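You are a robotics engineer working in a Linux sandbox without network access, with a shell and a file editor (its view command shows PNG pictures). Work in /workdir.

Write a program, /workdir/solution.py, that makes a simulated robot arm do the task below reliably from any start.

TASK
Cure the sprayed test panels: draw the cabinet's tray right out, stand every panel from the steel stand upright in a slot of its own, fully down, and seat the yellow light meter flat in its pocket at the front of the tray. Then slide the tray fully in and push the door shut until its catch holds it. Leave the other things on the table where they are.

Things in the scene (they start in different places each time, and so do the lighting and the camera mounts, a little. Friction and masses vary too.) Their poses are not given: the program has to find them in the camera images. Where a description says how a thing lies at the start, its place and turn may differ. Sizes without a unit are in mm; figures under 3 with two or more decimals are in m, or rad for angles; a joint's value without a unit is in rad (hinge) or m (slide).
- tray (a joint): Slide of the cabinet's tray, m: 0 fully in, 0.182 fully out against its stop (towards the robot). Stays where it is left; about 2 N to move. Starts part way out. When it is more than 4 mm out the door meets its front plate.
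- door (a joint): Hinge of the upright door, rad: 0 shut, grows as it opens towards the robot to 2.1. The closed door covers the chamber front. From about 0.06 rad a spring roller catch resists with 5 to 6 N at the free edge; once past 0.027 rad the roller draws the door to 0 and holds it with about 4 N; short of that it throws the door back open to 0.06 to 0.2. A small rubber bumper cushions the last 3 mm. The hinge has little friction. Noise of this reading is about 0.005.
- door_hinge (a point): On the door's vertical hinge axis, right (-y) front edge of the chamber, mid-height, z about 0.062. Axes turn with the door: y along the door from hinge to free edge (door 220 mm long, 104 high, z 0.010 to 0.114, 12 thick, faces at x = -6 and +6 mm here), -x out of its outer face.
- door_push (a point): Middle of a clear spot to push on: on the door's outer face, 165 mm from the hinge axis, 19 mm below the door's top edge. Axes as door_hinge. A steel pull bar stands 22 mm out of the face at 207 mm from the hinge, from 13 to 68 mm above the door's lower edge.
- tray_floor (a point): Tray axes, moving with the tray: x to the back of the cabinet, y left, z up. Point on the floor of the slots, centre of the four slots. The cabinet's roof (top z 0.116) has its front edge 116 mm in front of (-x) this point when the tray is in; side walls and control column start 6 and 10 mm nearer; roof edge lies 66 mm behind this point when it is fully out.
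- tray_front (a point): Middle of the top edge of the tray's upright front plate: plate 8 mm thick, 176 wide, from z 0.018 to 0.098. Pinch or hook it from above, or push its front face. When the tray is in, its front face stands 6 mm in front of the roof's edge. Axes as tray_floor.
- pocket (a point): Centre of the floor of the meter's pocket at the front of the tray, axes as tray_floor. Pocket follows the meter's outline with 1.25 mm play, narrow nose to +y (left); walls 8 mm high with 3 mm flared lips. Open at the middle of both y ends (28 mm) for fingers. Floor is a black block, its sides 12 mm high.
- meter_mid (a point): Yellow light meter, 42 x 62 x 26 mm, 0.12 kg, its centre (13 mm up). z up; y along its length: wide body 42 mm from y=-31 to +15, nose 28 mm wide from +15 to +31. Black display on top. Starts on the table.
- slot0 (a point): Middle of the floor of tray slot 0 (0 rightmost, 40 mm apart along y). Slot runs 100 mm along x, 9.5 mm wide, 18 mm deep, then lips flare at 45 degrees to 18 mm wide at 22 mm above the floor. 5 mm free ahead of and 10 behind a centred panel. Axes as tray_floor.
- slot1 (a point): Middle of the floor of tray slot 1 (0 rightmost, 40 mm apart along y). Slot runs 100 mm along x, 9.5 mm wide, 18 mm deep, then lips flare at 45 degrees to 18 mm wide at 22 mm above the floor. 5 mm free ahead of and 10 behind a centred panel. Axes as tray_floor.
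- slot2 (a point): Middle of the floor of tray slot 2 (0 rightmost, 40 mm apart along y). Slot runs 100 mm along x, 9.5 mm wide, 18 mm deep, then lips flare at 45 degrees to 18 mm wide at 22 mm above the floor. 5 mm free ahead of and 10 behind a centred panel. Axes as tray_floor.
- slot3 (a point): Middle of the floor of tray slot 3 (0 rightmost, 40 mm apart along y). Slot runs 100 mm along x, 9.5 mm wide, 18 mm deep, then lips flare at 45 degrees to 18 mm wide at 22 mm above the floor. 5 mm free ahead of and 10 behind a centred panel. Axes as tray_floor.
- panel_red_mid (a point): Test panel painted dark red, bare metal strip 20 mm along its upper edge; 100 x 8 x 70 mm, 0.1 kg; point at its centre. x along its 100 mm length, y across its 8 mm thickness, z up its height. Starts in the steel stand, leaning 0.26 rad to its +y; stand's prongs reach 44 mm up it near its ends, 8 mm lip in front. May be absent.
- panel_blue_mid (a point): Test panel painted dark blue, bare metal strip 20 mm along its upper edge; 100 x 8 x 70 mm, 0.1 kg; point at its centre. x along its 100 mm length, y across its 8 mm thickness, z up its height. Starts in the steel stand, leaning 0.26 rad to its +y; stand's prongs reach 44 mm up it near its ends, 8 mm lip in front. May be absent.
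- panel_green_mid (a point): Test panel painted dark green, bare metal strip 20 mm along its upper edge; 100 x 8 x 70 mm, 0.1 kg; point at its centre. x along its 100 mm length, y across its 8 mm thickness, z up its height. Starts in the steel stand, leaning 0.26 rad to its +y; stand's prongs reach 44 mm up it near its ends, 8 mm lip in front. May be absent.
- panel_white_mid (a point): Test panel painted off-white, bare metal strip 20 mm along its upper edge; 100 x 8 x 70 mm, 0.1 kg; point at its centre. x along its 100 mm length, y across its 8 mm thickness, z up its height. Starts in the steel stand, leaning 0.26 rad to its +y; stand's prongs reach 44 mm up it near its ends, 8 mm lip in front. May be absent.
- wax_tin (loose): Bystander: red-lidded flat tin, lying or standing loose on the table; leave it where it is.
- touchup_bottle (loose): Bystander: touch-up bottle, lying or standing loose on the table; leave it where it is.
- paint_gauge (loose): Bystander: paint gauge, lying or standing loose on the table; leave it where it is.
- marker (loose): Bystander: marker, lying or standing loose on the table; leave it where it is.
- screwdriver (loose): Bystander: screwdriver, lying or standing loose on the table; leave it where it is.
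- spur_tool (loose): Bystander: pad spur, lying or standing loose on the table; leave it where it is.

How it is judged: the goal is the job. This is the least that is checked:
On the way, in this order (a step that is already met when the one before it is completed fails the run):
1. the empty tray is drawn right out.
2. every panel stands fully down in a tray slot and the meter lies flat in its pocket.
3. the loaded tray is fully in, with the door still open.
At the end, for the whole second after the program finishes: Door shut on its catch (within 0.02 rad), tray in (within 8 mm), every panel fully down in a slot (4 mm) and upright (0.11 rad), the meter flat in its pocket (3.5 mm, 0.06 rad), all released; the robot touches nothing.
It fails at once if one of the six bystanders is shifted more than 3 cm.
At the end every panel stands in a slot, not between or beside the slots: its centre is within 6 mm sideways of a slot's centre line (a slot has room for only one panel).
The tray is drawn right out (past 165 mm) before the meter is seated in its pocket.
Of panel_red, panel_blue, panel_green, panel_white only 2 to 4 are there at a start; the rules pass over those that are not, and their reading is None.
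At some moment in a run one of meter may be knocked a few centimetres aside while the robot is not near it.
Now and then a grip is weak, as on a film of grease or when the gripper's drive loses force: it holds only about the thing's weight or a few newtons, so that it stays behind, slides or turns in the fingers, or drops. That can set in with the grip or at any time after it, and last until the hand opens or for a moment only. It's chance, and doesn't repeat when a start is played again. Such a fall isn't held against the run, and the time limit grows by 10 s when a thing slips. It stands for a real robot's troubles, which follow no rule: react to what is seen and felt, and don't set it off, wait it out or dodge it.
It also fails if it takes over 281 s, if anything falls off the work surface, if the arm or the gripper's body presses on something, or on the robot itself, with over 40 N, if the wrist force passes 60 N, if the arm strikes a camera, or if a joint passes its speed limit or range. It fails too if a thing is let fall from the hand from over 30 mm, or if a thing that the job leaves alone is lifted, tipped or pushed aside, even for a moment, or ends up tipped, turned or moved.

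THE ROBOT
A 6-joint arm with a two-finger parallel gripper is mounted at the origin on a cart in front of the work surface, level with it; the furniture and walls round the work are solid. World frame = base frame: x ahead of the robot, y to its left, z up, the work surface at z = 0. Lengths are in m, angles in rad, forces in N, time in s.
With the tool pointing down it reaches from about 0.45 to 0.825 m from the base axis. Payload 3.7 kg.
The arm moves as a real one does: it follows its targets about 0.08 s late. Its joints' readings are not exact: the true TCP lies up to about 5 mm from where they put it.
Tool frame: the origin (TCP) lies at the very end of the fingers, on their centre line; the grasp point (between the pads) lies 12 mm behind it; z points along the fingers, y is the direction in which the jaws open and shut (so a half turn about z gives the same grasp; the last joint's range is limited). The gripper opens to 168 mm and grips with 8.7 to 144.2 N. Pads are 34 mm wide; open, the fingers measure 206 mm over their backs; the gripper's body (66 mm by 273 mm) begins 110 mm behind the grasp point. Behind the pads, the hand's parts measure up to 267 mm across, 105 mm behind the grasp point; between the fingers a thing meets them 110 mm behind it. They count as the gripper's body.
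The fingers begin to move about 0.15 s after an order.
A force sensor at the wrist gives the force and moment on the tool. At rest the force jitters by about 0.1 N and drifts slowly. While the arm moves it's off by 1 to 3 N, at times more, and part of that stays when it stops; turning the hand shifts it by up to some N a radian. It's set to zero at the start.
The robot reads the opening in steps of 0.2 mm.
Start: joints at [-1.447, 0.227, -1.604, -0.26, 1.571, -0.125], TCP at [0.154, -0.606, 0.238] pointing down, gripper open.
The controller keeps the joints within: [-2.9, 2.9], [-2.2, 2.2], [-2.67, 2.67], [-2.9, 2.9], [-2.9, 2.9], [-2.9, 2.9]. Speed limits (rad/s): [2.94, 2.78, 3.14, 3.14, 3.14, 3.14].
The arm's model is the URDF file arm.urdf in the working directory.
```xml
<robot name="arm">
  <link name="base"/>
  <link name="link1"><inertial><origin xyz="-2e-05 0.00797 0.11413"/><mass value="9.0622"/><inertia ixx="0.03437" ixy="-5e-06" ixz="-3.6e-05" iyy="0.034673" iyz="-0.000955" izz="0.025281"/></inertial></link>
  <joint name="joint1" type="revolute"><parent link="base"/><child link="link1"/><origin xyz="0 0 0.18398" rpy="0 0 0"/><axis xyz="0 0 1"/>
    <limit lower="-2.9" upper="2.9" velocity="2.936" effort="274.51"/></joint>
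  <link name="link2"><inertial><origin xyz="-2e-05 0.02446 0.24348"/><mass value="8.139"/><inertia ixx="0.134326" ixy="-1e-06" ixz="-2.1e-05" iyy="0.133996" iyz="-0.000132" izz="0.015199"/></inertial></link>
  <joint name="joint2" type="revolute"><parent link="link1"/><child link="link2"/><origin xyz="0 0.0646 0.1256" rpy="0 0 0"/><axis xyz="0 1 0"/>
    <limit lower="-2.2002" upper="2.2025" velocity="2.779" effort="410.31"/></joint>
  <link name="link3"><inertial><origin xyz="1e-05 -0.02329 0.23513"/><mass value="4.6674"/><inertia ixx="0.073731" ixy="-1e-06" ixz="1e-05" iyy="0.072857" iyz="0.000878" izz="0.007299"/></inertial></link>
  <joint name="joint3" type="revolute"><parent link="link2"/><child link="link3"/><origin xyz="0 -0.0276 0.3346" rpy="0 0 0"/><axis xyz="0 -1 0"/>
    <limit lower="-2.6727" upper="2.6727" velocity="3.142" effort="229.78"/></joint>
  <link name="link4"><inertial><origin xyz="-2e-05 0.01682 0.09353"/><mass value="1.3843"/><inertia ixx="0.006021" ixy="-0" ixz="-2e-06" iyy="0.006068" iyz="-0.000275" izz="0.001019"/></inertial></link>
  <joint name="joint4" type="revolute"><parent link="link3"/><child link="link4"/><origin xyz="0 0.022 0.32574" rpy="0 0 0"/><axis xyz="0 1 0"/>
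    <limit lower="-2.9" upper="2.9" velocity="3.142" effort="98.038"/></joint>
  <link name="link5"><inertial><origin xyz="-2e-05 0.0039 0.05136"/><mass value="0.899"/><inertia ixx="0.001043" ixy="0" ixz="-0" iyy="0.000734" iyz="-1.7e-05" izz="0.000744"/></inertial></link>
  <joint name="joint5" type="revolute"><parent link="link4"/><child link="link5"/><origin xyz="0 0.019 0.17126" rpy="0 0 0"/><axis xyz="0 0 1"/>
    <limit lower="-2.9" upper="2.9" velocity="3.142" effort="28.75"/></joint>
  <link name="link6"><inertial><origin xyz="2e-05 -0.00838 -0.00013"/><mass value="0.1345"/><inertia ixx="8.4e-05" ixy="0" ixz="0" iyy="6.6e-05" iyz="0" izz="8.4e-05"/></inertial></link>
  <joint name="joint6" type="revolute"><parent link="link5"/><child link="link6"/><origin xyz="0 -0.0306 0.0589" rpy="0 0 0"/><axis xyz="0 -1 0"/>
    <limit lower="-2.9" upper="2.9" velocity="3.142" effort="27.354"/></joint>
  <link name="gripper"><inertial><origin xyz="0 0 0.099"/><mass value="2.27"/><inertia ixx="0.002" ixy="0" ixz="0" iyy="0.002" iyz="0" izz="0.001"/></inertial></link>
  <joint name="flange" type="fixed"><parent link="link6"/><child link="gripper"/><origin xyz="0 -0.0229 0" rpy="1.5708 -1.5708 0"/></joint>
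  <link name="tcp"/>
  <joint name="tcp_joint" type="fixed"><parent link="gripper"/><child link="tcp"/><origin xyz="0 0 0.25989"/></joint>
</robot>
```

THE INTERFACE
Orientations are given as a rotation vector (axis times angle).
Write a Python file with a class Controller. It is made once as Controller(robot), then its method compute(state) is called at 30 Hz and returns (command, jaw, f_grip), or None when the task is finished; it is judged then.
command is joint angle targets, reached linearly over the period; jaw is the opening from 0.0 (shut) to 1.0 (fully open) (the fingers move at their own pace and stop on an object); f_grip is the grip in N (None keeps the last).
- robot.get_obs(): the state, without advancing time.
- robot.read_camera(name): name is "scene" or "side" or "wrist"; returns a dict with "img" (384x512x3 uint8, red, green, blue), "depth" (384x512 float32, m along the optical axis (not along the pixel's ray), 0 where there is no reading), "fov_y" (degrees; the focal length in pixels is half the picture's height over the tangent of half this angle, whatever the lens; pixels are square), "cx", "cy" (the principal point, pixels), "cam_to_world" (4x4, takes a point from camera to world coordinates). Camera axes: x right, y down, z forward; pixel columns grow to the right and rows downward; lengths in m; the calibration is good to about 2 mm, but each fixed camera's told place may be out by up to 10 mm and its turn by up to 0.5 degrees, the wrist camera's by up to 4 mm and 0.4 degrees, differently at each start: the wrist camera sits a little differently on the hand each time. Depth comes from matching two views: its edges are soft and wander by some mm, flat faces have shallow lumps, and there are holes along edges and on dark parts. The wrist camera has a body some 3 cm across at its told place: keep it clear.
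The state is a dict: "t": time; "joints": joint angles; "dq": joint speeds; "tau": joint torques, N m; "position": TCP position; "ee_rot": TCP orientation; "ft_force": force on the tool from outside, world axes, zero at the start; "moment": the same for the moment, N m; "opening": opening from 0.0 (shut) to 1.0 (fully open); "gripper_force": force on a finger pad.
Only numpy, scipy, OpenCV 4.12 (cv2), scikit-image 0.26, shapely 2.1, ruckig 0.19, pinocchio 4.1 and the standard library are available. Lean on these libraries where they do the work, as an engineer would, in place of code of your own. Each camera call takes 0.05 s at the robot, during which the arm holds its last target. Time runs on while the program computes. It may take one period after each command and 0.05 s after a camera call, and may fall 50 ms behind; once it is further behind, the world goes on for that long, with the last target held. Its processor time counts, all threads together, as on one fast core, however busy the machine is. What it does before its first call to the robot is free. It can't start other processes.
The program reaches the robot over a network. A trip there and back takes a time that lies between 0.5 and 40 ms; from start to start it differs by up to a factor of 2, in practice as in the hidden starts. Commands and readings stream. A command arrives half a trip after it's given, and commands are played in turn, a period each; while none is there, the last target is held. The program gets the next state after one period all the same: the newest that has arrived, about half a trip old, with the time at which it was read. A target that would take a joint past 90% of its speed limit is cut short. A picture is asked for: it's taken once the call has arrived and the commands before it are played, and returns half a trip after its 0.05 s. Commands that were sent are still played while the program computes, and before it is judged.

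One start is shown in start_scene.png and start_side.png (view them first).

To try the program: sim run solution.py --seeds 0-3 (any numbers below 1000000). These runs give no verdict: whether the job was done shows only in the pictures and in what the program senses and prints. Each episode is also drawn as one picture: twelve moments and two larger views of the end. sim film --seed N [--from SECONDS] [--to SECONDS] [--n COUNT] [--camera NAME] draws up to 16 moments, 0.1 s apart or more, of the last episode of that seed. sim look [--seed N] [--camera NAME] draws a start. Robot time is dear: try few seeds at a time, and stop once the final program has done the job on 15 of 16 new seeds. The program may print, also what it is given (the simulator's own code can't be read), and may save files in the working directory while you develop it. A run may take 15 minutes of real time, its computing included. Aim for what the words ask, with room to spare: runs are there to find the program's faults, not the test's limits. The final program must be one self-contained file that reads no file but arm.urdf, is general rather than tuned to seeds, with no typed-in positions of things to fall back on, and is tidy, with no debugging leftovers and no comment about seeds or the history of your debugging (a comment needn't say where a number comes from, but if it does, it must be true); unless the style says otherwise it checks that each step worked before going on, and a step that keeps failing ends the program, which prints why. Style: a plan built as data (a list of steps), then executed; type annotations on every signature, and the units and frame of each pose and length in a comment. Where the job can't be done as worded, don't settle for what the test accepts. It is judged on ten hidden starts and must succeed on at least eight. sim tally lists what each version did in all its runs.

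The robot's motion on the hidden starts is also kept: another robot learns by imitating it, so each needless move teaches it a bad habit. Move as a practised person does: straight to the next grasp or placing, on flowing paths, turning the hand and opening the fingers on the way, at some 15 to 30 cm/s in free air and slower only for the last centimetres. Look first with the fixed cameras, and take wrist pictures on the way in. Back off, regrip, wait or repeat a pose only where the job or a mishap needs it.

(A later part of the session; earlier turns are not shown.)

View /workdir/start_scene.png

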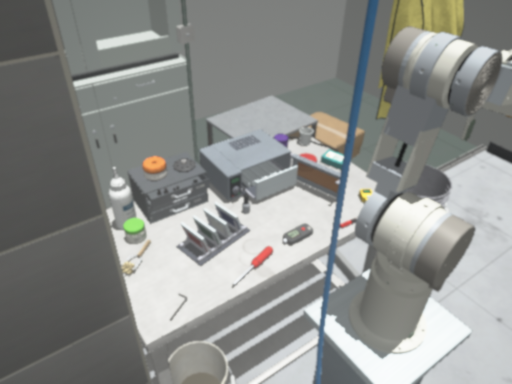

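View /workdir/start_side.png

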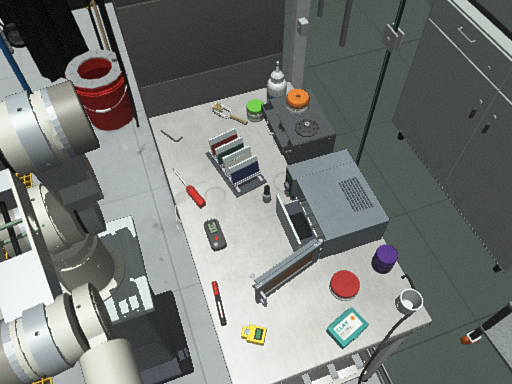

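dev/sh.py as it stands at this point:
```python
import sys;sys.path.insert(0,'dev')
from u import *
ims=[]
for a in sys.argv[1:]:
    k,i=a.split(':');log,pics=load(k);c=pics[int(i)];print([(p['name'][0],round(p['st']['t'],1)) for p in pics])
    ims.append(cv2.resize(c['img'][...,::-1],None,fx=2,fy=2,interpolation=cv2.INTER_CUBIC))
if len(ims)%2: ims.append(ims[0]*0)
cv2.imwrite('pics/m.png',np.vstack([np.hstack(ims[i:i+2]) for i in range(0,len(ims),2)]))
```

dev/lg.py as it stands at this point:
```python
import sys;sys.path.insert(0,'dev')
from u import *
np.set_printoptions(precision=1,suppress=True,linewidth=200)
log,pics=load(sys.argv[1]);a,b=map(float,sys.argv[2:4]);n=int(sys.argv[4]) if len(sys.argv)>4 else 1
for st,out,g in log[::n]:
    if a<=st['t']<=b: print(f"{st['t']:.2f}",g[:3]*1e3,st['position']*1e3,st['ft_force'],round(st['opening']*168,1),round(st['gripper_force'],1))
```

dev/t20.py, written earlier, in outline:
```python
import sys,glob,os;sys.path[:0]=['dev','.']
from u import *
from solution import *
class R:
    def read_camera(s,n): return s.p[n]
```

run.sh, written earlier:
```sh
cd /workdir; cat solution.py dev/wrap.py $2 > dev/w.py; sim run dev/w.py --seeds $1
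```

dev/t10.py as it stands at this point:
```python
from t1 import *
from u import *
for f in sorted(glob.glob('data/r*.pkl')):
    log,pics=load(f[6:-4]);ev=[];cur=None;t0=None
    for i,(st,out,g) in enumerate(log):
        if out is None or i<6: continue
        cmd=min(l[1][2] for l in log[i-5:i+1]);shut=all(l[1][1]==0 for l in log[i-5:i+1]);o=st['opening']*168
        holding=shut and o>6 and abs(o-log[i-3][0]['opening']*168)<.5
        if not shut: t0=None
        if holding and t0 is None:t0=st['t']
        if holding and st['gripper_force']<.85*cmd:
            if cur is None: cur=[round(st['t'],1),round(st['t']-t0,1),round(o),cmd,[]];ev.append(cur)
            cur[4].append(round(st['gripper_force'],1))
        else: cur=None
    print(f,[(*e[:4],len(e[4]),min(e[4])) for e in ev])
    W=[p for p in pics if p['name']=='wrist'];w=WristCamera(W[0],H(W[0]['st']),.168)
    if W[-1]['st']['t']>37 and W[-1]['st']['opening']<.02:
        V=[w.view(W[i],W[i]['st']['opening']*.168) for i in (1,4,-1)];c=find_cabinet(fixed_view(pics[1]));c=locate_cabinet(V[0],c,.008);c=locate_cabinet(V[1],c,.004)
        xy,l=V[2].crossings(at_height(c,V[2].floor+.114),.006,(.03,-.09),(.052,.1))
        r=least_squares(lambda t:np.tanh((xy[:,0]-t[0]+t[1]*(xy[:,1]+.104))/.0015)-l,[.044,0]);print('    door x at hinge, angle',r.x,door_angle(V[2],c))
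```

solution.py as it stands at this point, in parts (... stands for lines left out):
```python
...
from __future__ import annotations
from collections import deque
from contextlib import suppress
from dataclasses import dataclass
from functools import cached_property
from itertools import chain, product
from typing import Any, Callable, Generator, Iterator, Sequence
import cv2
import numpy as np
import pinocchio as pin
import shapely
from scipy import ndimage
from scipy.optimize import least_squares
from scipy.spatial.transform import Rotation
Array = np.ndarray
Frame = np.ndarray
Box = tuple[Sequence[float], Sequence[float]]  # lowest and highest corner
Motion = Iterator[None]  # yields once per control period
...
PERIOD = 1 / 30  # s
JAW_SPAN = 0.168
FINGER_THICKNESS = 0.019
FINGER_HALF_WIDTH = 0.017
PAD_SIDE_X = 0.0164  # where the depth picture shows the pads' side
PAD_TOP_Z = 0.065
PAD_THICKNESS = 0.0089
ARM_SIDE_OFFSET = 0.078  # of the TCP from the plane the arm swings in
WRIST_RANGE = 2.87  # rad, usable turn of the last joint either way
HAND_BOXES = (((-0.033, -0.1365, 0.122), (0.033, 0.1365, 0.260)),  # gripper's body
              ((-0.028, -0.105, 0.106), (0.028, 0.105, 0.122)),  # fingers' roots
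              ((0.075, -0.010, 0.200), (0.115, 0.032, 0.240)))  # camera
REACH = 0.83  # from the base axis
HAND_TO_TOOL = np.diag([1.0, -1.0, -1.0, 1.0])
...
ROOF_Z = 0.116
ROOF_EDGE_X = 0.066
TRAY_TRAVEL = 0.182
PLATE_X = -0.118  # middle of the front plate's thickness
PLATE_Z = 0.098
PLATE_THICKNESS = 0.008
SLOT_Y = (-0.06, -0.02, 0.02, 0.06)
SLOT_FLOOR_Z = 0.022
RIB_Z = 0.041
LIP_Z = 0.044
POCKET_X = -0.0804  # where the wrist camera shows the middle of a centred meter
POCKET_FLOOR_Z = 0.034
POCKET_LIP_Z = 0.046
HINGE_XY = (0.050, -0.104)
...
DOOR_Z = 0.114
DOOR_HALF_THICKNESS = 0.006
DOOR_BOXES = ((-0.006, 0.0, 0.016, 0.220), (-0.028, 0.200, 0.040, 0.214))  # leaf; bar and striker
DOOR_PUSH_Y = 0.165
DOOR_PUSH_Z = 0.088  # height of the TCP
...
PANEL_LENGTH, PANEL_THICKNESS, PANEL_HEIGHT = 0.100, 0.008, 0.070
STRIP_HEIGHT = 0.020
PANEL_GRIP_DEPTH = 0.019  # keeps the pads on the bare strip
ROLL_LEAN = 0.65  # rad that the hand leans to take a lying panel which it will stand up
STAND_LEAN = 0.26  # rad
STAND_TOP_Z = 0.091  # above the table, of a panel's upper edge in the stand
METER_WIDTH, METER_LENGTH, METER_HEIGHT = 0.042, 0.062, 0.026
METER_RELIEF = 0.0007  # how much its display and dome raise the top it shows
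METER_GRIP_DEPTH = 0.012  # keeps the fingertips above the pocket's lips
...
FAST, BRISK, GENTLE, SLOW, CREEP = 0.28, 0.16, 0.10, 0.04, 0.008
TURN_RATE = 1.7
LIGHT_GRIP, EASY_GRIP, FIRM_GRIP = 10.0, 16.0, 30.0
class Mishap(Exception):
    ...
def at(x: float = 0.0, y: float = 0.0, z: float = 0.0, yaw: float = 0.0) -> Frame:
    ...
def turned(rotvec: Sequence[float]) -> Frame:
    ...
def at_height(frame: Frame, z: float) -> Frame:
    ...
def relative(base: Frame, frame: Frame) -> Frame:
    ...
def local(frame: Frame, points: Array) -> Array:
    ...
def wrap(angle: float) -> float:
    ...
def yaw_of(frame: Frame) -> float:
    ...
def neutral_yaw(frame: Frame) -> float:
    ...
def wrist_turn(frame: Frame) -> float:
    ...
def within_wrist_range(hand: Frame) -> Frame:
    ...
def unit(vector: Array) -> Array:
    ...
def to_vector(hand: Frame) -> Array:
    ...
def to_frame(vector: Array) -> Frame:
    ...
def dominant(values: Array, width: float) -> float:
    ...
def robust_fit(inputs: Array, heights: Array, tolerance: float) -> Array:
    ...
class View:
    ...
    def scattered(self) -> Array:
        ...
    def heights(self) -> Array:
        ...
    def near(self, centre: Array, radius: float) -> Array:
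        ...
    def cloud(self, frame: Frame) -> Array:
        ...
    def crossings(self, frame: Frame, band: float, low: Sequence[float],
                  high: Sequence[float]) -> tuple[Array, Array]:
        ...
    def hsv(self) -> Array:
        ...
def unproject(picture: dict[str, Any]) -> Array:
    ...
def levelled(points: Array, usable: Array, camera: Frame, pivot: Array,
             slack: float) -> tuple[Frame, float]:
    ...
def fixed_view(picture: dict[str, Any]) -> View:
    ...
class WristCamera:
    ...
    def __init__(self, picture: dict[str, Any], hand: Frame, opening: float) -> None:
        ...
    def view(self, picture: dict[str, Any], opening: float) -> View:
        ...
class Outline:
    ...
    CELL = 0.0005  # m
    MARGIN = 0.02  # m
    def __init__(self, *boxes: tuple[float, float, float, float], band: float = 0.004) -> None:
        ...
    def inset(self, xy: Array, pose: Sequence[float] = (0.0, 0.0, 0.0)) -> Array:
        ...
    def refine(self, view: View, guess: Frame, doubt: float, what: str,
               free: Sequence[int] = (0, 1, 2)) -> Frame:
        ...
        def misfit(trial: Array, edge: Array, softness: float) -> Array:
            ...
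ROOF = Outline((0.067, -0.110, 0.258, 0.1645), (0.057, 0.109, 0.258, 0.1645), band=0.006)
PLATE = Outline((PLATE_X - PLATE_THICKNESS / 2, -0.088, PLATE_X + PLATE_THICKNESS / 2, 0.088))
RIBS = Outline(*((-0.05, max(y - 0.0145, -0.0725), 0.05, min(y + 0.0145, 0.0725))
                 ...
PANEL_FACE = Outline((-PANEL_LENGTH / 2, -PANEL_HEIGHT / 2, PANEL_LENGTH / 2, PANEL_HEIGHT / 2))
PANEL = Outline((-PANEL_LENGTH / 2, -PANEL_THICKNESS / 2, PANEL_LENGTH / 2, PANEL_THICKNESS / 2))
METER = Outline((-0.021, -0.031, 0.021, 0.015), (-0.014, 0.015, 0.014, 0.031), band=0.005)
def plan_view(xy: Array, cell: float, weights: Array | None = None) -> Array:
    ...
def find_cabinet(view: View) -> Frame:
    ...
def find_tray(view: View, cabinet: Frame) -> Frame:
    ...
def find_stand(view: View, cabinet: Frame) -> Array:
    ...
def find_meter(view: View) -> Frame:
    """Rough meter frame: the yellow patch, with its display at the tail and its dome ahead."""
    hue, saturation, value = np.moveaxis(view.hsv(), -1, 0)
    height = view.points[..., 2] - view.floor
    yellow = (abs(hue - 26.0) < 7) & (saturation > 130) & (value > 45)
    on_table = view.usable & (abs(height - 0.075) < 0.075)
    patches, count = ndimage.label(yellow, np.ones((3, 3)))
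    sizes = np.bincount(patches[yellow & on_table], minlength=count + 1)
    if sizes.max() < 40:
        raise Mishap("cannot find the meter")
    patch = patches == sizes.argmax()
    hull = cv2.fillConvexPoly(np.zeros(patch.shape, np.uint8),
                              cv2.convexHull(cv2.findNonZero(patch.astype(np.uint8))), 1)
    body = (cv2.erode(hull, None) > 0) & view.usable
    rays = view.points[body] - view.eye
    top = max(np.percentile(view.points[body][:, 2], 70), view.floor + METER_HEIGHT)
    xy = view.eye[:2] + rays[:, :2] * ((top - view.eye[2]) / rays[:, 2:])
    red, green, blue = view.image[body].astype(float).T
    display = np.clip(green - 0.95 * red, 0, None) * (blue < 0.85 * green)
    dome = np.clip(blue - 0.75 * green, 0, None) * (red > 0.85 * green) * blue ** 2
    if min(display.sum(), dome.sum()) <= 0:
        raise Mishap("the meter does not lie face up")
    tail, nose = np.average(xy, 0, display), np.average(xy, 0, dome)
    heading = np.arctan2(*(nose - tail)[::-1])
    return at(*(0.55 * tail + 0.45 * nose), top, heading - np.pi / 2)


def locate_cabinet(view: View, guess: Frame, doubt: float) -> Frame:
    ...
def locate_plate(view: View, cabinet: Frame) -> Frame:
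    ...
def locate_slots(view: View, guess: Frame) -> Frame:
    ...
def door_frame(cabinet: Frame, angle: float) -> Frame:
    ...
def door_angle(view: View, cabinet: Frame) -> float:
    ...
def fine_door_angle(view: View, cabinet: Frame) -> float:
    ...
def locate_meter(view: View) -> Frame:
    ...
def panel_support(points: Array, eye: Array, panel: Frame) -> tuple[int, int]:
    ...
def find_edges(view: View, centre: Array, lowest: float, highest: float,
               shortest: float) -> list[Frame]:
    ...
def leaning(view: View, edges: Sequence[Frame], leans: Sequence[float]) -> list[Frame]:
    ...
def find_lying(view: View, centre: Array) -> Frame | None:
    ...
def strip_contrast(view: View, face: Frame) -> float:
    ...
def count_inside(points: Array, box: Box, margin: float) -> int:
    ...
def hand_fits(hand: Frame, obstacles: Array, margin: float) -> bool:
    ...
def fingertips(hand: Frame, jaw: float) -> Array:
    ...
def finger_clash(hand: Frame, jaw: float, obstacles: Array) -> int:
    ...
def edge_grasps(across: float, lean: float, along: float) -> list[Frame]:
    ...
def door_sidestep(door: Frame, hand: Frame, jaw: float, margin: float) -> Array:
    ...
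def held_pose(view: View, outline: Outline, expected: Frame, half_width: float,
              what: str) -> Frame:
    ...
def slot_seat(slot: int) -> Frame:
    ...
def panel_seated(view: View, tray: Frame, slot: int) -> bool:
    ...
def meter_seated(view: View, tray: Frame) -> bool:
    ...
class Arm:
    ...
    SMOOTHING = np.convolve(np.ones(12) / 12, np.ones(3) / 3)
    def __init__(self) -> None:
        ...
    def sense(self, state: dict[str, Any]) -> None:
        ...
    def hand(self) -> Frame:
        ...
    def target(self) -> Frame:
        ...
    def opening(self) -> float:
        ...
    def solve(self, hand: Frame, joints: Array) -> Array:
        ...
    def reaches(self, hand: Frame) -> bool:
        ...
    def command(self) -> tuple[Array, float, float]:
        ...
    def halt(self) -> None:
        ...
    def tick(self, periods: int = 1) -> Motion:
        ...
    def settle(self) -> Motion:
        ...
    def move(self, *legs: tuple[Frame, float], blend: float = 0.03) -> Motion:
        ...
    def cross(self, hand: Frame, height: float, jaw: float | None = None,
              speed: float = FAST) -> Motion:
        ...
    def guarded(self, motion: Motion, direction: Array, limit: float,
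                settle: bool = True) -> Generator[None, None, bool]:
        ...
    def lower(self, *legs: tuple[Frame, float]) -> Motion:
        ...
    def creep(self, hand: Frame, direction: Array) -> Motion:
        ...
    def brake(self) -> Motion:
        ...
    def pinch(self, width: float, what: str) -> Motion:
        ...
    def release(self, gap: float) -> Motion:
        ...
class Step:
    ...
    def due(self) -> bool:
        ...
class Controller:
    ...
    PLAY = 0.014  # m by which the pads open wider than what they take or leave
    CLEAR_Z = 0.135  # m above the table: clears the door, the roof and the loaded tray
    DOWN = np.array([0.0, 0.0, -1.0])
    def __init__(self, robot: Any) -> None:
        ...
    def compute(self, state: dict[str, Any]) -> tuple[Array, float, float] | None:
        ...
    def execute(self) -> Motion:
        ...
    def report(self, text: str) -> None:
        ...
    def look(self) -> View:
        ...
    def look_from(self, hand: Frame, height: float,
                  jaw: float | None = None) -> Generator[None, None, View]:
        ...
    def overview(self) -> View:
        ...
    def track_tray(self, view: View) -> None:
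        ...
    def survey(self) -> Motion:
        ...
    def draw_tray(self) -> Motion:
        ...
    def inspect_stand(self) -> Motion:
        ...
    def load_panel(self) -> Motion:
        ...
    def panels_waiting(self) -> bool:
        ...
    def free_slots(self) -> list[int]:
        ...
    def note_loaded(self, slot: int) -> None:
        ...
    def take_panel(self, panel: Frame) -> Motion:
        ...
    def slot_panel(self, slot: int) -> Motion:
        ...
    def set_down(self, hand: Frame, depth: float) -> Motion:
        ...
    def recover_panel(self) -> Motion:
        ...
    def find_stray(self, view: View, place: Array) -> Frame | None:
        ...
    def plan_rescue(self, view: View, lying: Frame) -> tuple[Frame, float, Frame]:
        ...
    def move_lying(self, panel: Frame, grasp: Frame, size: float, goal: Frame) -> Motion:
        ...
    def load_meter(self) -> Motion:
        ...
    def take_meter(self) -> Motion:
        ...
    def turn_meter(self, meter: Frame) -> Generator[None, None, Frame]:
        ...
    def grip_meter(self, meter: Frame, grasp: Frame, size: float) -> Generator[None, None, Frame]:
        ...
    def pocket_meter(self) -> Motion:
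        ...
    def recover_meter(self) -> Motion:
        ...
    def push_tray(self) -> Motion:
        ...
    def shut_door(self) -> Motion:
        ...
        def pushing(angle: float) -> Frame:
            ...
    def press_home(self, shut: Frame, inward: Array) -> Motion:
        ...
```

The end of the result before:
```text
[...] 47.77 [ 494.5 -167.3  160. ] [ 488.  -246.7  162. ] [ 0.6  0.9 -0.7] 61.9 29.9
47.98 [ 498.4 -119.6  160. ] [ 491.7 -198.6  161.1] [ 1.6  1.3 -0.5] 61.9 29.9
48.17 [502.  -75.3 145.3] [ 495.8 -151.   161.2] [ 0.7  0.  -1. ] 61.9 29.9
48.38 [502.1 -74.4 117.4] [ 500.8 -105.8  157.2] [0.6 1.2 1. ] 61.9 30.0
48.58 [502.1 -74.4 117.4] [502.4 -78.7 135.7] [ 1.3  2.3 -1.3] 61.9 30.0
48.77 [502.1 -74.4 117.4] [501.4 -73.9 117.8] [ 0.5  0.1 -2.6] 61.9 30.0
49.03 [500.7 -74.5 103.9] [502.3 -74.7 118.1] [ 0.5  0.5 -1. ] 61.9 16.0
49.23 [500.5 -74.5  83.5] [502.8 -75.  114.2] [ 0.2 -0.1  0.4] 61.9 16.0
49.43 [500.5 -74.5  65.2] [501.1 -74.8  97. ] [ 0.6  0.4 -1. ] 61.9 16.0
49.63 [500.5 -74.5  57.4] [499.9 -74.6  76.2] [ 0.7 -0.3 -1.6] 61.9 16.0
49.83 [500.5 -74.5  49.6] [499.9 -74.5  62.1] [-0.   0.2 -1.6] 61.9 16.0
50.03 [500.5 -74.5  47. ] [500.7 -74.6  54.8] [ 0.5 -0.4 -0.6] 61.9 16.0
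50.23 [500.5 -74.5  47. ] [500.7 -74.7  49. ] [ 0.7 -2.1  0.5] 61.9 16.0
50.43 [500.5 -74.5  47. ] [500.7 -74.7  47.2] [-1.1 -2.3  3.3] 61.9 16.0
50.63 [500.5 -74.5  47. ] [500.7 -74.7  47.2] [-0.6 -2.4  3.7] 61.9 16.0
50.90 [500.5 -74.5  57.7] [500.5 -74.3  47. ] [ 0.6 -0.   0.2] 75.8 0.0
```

```bash
cd /workdir && cat > dev/i3.py <<'E'
_C2=Controller
class Controller(_C2):
    """test only: lets the meter fall part way across"""
    n=0; frac=None
    def compute(s,st):
        out=super().compute(st)
        if out and s.arm.load=="the meter" and s.n==0 and s.arm.opening>.055:
            if s.frac is None: s.frac=[.04,.09,.3,.8][int(s.stand[1]*2000+s.stand[0]*400)%4]; s.y0=st['position'][1]; print('frac',s.frac)
            if (s.frac<.1 and st['position'][2]>s.frac) or (s.y0-st['position'][1])/(s.y0-s.tray[1,3])>s.frac: s.n=1; print('inject',st['t'],st['position'])
        if out and 0<s.n<9: s.n+=1; out=(out[0],0.065/.168,out[2])
        return out
_i=Controller.__init__
def _init(s,r):
    _i(s,r); s.plan[:]=s.plan[:2]+s.plan[7:8]
Controller.__init__=_init
E
bash dev/run.sh 33-36 dev/i3.py > dev/out51.txt; cat dev/out51.txt
```

```text
seed 33: ran (20.87 s, 0.14 s of it while the program computed)
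  peaks (forces smoothed over 0.04 s; joint_speed as a share of its limit): {'wrist_N': 19.99, 'joint_speed': 0.41}
  printed:
    rec 29886
      0.3 s  survey the table: done
      6.5 s  draw the tray out: done
    frac 0.04
    inject 10.3 [ 0.47552778 -0.29845413  0.04375128]
     11.2 s  seat the meter: the meter slipped out of the hand
     19.5 s  seat the meter: done
seed 34: ran (19.62 s, 0.15 s of it while the program computed)
  peaks (forces smoothed over 0.04 s; joint_speed as a share of its limit): {'wrist_N': 17.53, 'joint_speed': 0.67}
  printed:
    rec 30368
      0.3 s  survey the table: done
      6.7 s  draw the tray out: done
    frac 0.3
    inject 11.5417 [ 0.43765712 -0.29077697  0.16170175]
     12.4 s  seat the meter: the meter slipped out of the hand
     13.8 s  seat the meter: the meter does not lie face up
     15.1 s  seat the meter: the meter does not lie face up
     16.3 s  seat the meter: the meter does not lie face up
     17.6 s  seat the meter: the meter does not lie face up
     18.3 s  giving up: could not seat the meter in 5 tries
seed 35: stopped at 16.46 s: the force at the wrist passed 60 N (16.46 s, 0.17 s of it while the program computed)
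  peaks (forces smoothed over 0.04 s; joint_speed as a share of its limit): {'wrist_N': 63.8, 'joint_speed': 0.46}
  printed:
    rec 28989
      0.3 s  survey the table: done
      6.6 s  draw the tray out: done
    frac 0.3
    inject 11.2917 [ 0.42907592 -0.25513164  0.16085365]
     12.2 s  seat the meter: the meter slipped out of the hand
     16.4 s  seat the meter: the fingers met something on the way down
seed 36: ran (19.69 s, 0.13 s of it while the program computed)
  peaks (forces smoothed over 0.04 s; joint_speed as a share of its limit): {'wrist_N': 18.69, 'joint_speed': 0.42}
  printed:
    rec 29549
      0.3 s  survey the table: done
      6.5 s  draw the tray out: done
    frac 0.8
    inject 11.75 [ 0.4896835  -0.10634921  0.16055273]
     12.3 s  seat the meter: a surface that should be in view is not
     18.3 s  seat the meter: done
seed 33 drawn, picture: /workdir/pics/film_51_33.png
seed 34 drawn, picture: /workdir/pics/film_51_34.png
seed 35 drawn, picture: /workdir/pics/film_51_35.png
seed 36 drawn, picture: /workdir/pics/film_51_36.png
4 run
```

```bash
cd /workdir && python dev/sh.py 30368:5 30368:6 28989:6 28989:7; python dev/lg.py 28989 14.5 16.5 2
```

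View /workdir/pics/m.png

```text
[('w', 0.0), ('s', 0.0), ('w', 3.3), ('w', 6.7), ('s', 6.7), ('w', 8.8), ('w', 13.8), ('s', 13.8), ('w', 15.1), ('s', 15.1), ('w', 16.3), ('s', 16.3), ('w', 17.6), ('s', 17.6)]
[('w', 0.0), ('s', 0.0), ('w', 3.3), ('w', 6.7), ('s', 6.7), ('w', 8.8), ('w', 13.8), ('s', 13.8), ('w', 15.1), ('s', 15.1), ('w', 16.3), ('s', 16.3), ('w', 17.6), ('s', 17.6)]
[('w', 0.0), ('s', 0.0), ('w', 3.2), ('w', 6.6), ('s', 6.6), ('w', 8.5), ('w', 13.5), ('s', 13.5), ('w', 15.2)]
[('w', 0.0), ('s', 0.0), ('w', 3.2), ('w', 6.6), ('s', 6.6), ('w', 8.5), ('w', 13.5), ('s', 13.5), ('w', 15.2)]
14.53 [ 432.1 -205.6  141.1] [ 457.7 -168.6  150. ] [-0.2 -0.1 -0.6] 80.1 0.0
14.59 [ 427.4 -212.2  135. ] [ 452.3 -176.3  148.1] [0.1 0.6 0.1] 80.1 0.0
14.66 [ 427.4 -212.2  135. ] [ 446.9 -183.9  146.2] [-0.2  0.3  0.4] 80.1 0.0
14.72 [ 427.4 -212.2  135. ] [ 441.8 -191.5  144. ] [-0.5  0.3  0.2] 80.1 0.0
14.79 [ 427.4 -212.2  135. ] [ 437.  -198.3  141.7] [-0.1 -1.3 -1. ] 80.1 0.0
14.86 [ 427.4 -212.2  135. ] [ 433.1 -203.9  139.8] [-0.2 -0.7 -0.5] 80.1 0.0
14.93 [ 427.4 -212.2  135. ] [ 430.2 -208.1  138.1] [ 0.  -0.6  0.3] 80.1 0.0
14.99 [ 427.4 -212.2  135. ] [ 428.2 -210.9  136.6] [-0.6 -1.2  0.2] 80.1 0.0
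15.06 [ 427.4 -212.2  135. ] [ 427.1 -212.3  135.4] [-0.9 -0.8 -0.4] 80.1 0.0
15.12 [ 427.4 -212.2  135. ] [ 426.8 -212.6  134.7] [-0.1  0.5 -0.5] 80.1 0.0
15.19 [ 427.3 -211.6  135. ] [ 427.  -212.6  134.7] [-0.1  0.   0.1] 80.1 0.0
15.32 [ 427.1 -210.2  135. ] [ 427.2 -212.3  134.8] [-0.2  0.1 -0.1] 80.1 0.0
15.38 [ 426.9 -208.9  135. ] [ 427.3 -212.2  134.8] [-0.3  0.1  0.3] 80.1 0.0
15.45 [ 426.7 -207.6  135. ] [ 427.3 -211.9  134.7] [-0.1 -0.3  0.4] 80.1 0.0
15.52 [ 426.4 -206.3  135. ] [ 427.1 -211.4  134.5] [-0.1 -0.1  0.2] 80.1 0.0
15.58 [ 426.2 -204.9  135. ] [ 427.  -210.7  134.5] [0.3 0.7 0.4] 80.1 0.0
15.65 [ 426.2 -204.9  135. ] [ 426.9 -209.8  134.6] [-0.4  0.4  0.1] 80.1 0.0
15.72 [ 426.2 -204.9  135. ] [ 426.8 -208.7  134.6] [-0.5 -0.2  0.4] 80.1 0.0
15.78 [ 426.2 -204.9  135. ] [ 426.7 -207.6  134.7] [-0.   0.4  0.3] 80.1 0.0
15.85 [ 426.2 -204.9  135. ] [ 426.6 -206.6  134.8] [-0.2  0.4  0.7] 80.1 0.0
15.92 [ 426.2 -204.9  124.4] [ 426.5 -205.9  134.9] [0.5 0.2 0.6] 80.1 0.0
15.98 [ 426.2 -204.9  113.7] [ 426.4 -205.3  134.7] [ 0.3  0.1 -0. ] 80.1 0.0
16.05 [ 426.2 -204.9  103.1] [ 426.7 -205.3  134.2] [-0.1  0.4  0.8] 80.1 0.0
16.12 [ 426.2 -204.9   92.5] [ 427.2 -205.5  132.3] [0.1 0.  1.7] 80.1 0.0
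16.18 [ 426.2 -204.9   81.8] [ 427.3 -205.6  127.6] [-0.   0.7  1.4] 80.1 0.0
16.25 [ 426.2 -204.9   71.3] [ 427.1 -205.5  120.7] [-0.3  1.   1.3] 80.1 0.0
16.32 [ 426.2 -204.9   61.4] [ 427.1 -205.5  112.3] [-0.2  1.   1.2] 80.1 0.0
16.38 [ 426.2 -204.9   52.3] [ 427.  -205.4  102.3] [0.  0.3 0.9] 80.1 0.0
16.45 [ 426.9 -205.4   96.9] [ 431.4 -205.7   95.1] [-2.   3.6 94.3] 80.1 49.6
```

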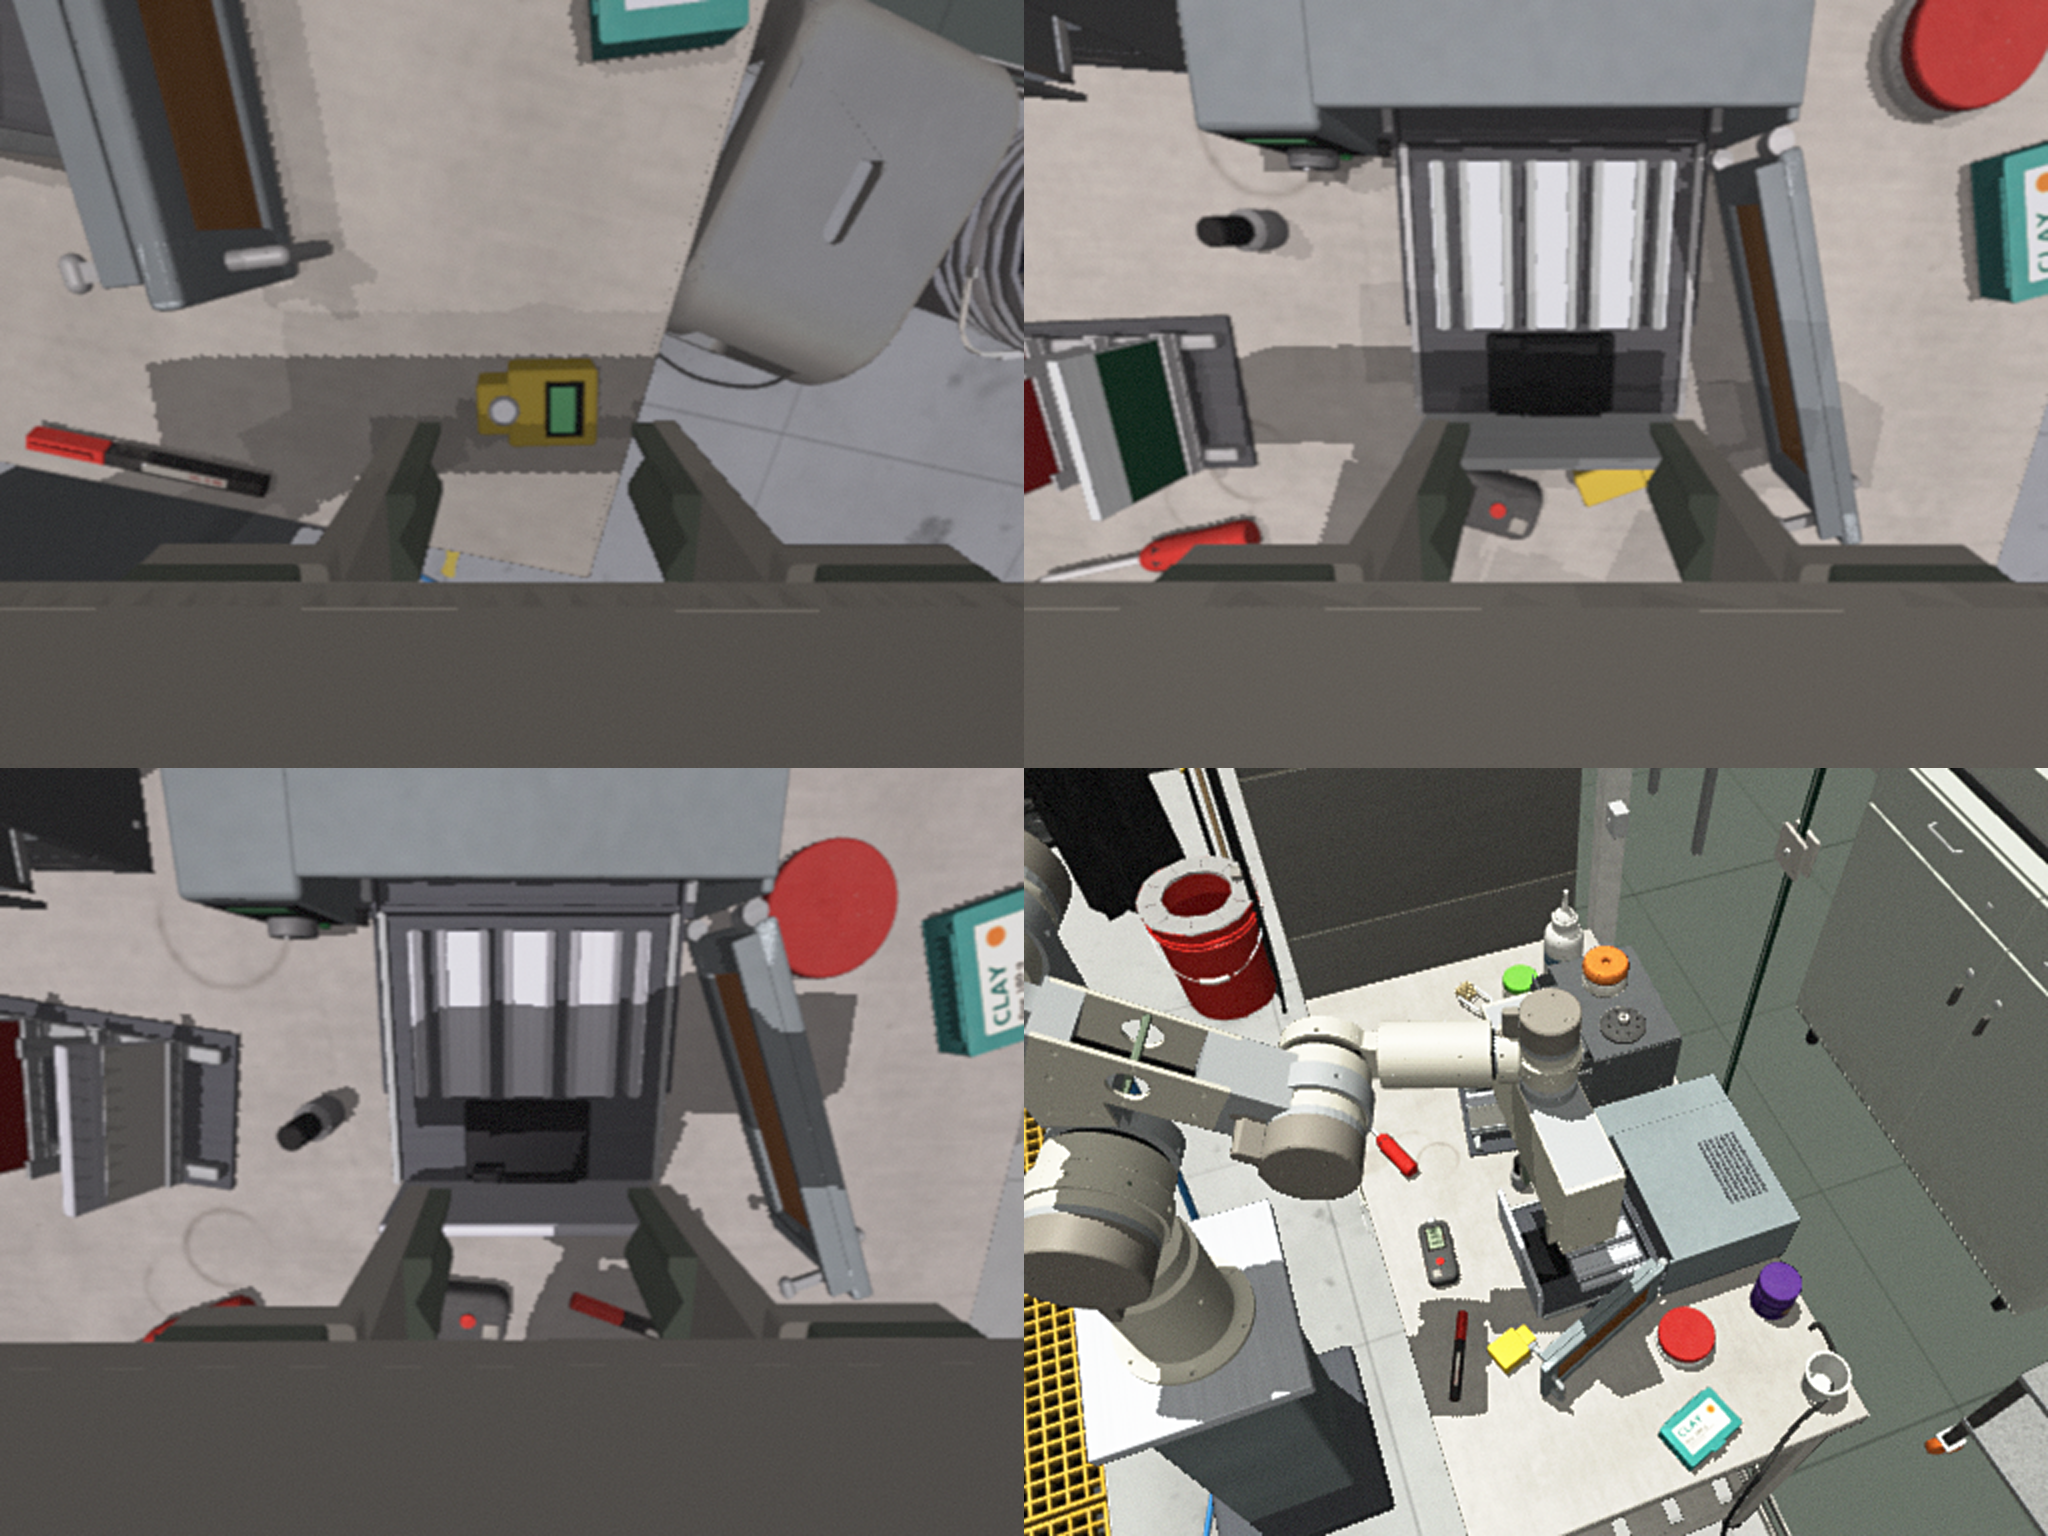

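```bash
cd /workdir && export OMP_NUM_THREADS=1 OPENBLAS_NUM_THREADS=1; cat > dev/t21.py <<'E'
from t20 import *
import inspect,solution
src=inspect.getsource(find_meter).replace("    if min(display","    STAT[:]=[body.sum(),round((display>8).mean(),3),round((dome>0).mean(),3)]\n    if min(display")
solution.STAT=STAT=[];exec(src,solution.__dict__);fm=solution.find_meter
for f in sorted(glob.glob('data/r*.pkl'),key=os.path.getmtime):
    k=f[6:-4]
    try: log,pics,c,V=setup(k)
    except Exception as e: continue
    out=[]
    for i,p in enumerate(pics):
        if p['name']=='side' :
            STAT[:]=[]
            try: fm(fixed_view(p))
            except Mishap: pass
            out.append(('s',*map(float,STAT)))
            if i>1 and i+1<len(pics) and pics[i+1]['name']=='wrist':
                q=pics[i+1];v=V(q);STAT[:]=[]
                try:
                    m=locate_meter(v);size=.062 if q['st']['opening']>.42 else .042
                    g=at(z=-.012) if size>.05 else at(0,-.008,-.012,np.pi/2);h=m@g;d=door_frame(c.cabinet,door_angle(V(pics[2]),c.cabinet))
                    a=at(*door_sidestep(d,h,size+.018,.005));P=v.scattered
                    out.append(('W',*map(float,STAT),'clash',finger_clash(a@h,size+.018,P[P[:,2]>m[2,3]+.005]),finger_clash(a@h,size+.018,P)))
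                except Mishap as e: out.append(('W',*map(float,STAT),str(e)))
    print(k,out)
E
python dev/t21.py
```

```text
27194 [('s', 318.0, 0.182, 0.116), ('s', 316.0, 0.237, 0.117), ('W', 2127.0, 0.15, 0.13, 'clash', 22, 37)]
27147 [('s', 307.0, 0.16, 0.14), ('s', 305.0, 0.177, 0.148), ('W', 2168.0, 0.153, 0.143, 'clash', 14, 25)]
29582 [('s', 300.0, 0.613, 0.157), ('s', 308.0, 0.643, 0.14), ('W', 2131.0, 0.142, 0.133, 'clash', 19, 27)]
27315 [('s', 310.0, 0.671, 0.135), ('s', 302.0, 0.679, 0.116), ('W', 2215.0, 0.149, 0.137, 'clash', 27, 28)]
28964 [('s', 318.0, 0.201, 0.088), ('s', 318.0, 0.28, 0.094), ('W', 2178.0, 0.145, 0.17, 'clash', 1, 9)]
27847 [('s', 291.0, 0.636, 0.127), ('s', 292.0, 0.63, 0.12), ('W', 2125.0, 0.157, 0.159, 'clash', 5, 17)]
29839 [('s', 318.0, 0.667, 0.135), ('s', 317.0, 0.675, 0.139), ('W', 2049.0, 0.261, 0.145, 'clash', 0, 3)]
29933 [('s', 310.0, 0.735, 0.152), ('s', 311.0, 0.733, 0.151), ('W', 'cannot find the meter'), ('s', 308.0, 0.744, 0.153), ('W', 'cannot find the meter'), ('s', 294.0, 0.738, 0.163), ('W', 'cannot find the meter'), ('s', 308.0, 0.744, 0.153)]
28622 [('s', 346.0, 0.188, 0.139), ('s', 345.0, 0.226, 0.145), ('W', 2174.0, 0.151, 0.122, 'clash', 1, 3)]
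28997 [('s', 301.0, 0.249, 0.146), ('s', 303.0, 0.347, 0.162), ('W', 1932.0, 0.155, 0.211, 'clash', 32, 37)]
27863 [('s', 321.0, 0.268, 0.146), ('s', 332.0, 0.289, 0.136), ('W', 2199.0, 0.133, 0.126, 'clash', 2, 14)]
29345 [('s', 314.0, 0.653, 0.096), ('s', 298.0, 0.648, 0.104), ('W', 2205.0, 0.154, 0.133, 'clash', 15, 25)]
29903 [('s', 354.0, 0.331, 0.113), ('s', 351.0, 0.396, 0.111), ('W', 2160.0, 0.142, 0.172, 'clash', 7, 9)]
30424 [('s', 344.0, 0.142, 0.119), ('s', 353.0, 0.161, 0.116), ('W', 2111.0, 0.144, 0.18, 'clash', 0, 3)]
28811 [('s', 355.0, 0.197, 0.107), ('s', 351.0, 0.234, 0.105)]
28375 [('s', 325.0, 0.172, 0.102), ('s', 317.0, 0.18, 0.098)]
29294 [('s', 323.0, 0.263, 0.084), ('s', 330.0, 0.248, 0.088)]
28413 [('s', 277.0, 0.628, 0.09)]
27743 [('s', 264.0, 0.636, 0.144)]
27232 [('s', 298.0, 0.158, 0.104)]
29057 [('s', 312.0, 0.163, 0.099)]
30244 [('s', 345.0, 0.699, 0.116)]
26203 [('s', 348.0, 0.575, 0.126), ('s', 349.0, 0.607, 0.129), ('W', 2218.0, 0.159, 0.134, 'clash', 0, 0)]
27456 [('s', 295.0, 0.166, 0.098), ('s', 298.0, 0.164, 0.097), ('W', 1439.0, 0.145, 0.119, 'clash', 2, 2)]
27276 [('s', 272.0, 0.621, 0.118), ('s', 282.0, 0.326, 0.121), ('W', 1434.0, 0.176, 0.132, 'clash', 1, 314)]
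30815 [('s', 285.0, 0.702, 0.144), ('s', 275.0, 0.687, 0.149), ('W', 1380.0, 0.178, 0.141, 'clash', 5, 9)]
28989 [('s', 304.0, 0.526, 0.102), ('s', 302.0, 0.626, 0.109), ('W', 2094.0, 0.154, 0.119, 'clash', 6, 22), ('s', 280.0, 0.836, 0.014), ('W', 1355.0, 0.0, 0.006, 'clash', 221, 241)]
30368 [('s', 309.0, 0.482, 0.165), ('s', 311.0, 0.556, 0.161), ('W', 2188.0, 0.158, 0.12, 'clash', 9, 13), ('s', 174.0, 0.0, 0.0), ('W', 367.0, 0.0, 0.0, 'the meter does not lie face up'), ('s', 179.0, 0.0, 0.0), ('W', 369.0, 0.0, 0.0, 'the meter does not lie face up'), ('s', 177.0, 0.0, 0.0), ('W', 374.0, 0.0, 0.0, 'the meter does not lie face up'), ('s', 178.0, 0.0, 0.0)]
29549 [('s', 327.0, 0.639, 0.128), ('s', 322.0, 0.649, 0.121), ('W', 2145.0, 0.152, 0.126, 'clash', 8, 17)]
29886 [('s', 277.0, 0.69, 0.119), ('s', 277.0, 0.693, 0.119), ('W', 2110.0, 0.146, 0.118, 'clash', 6, 16)]
```

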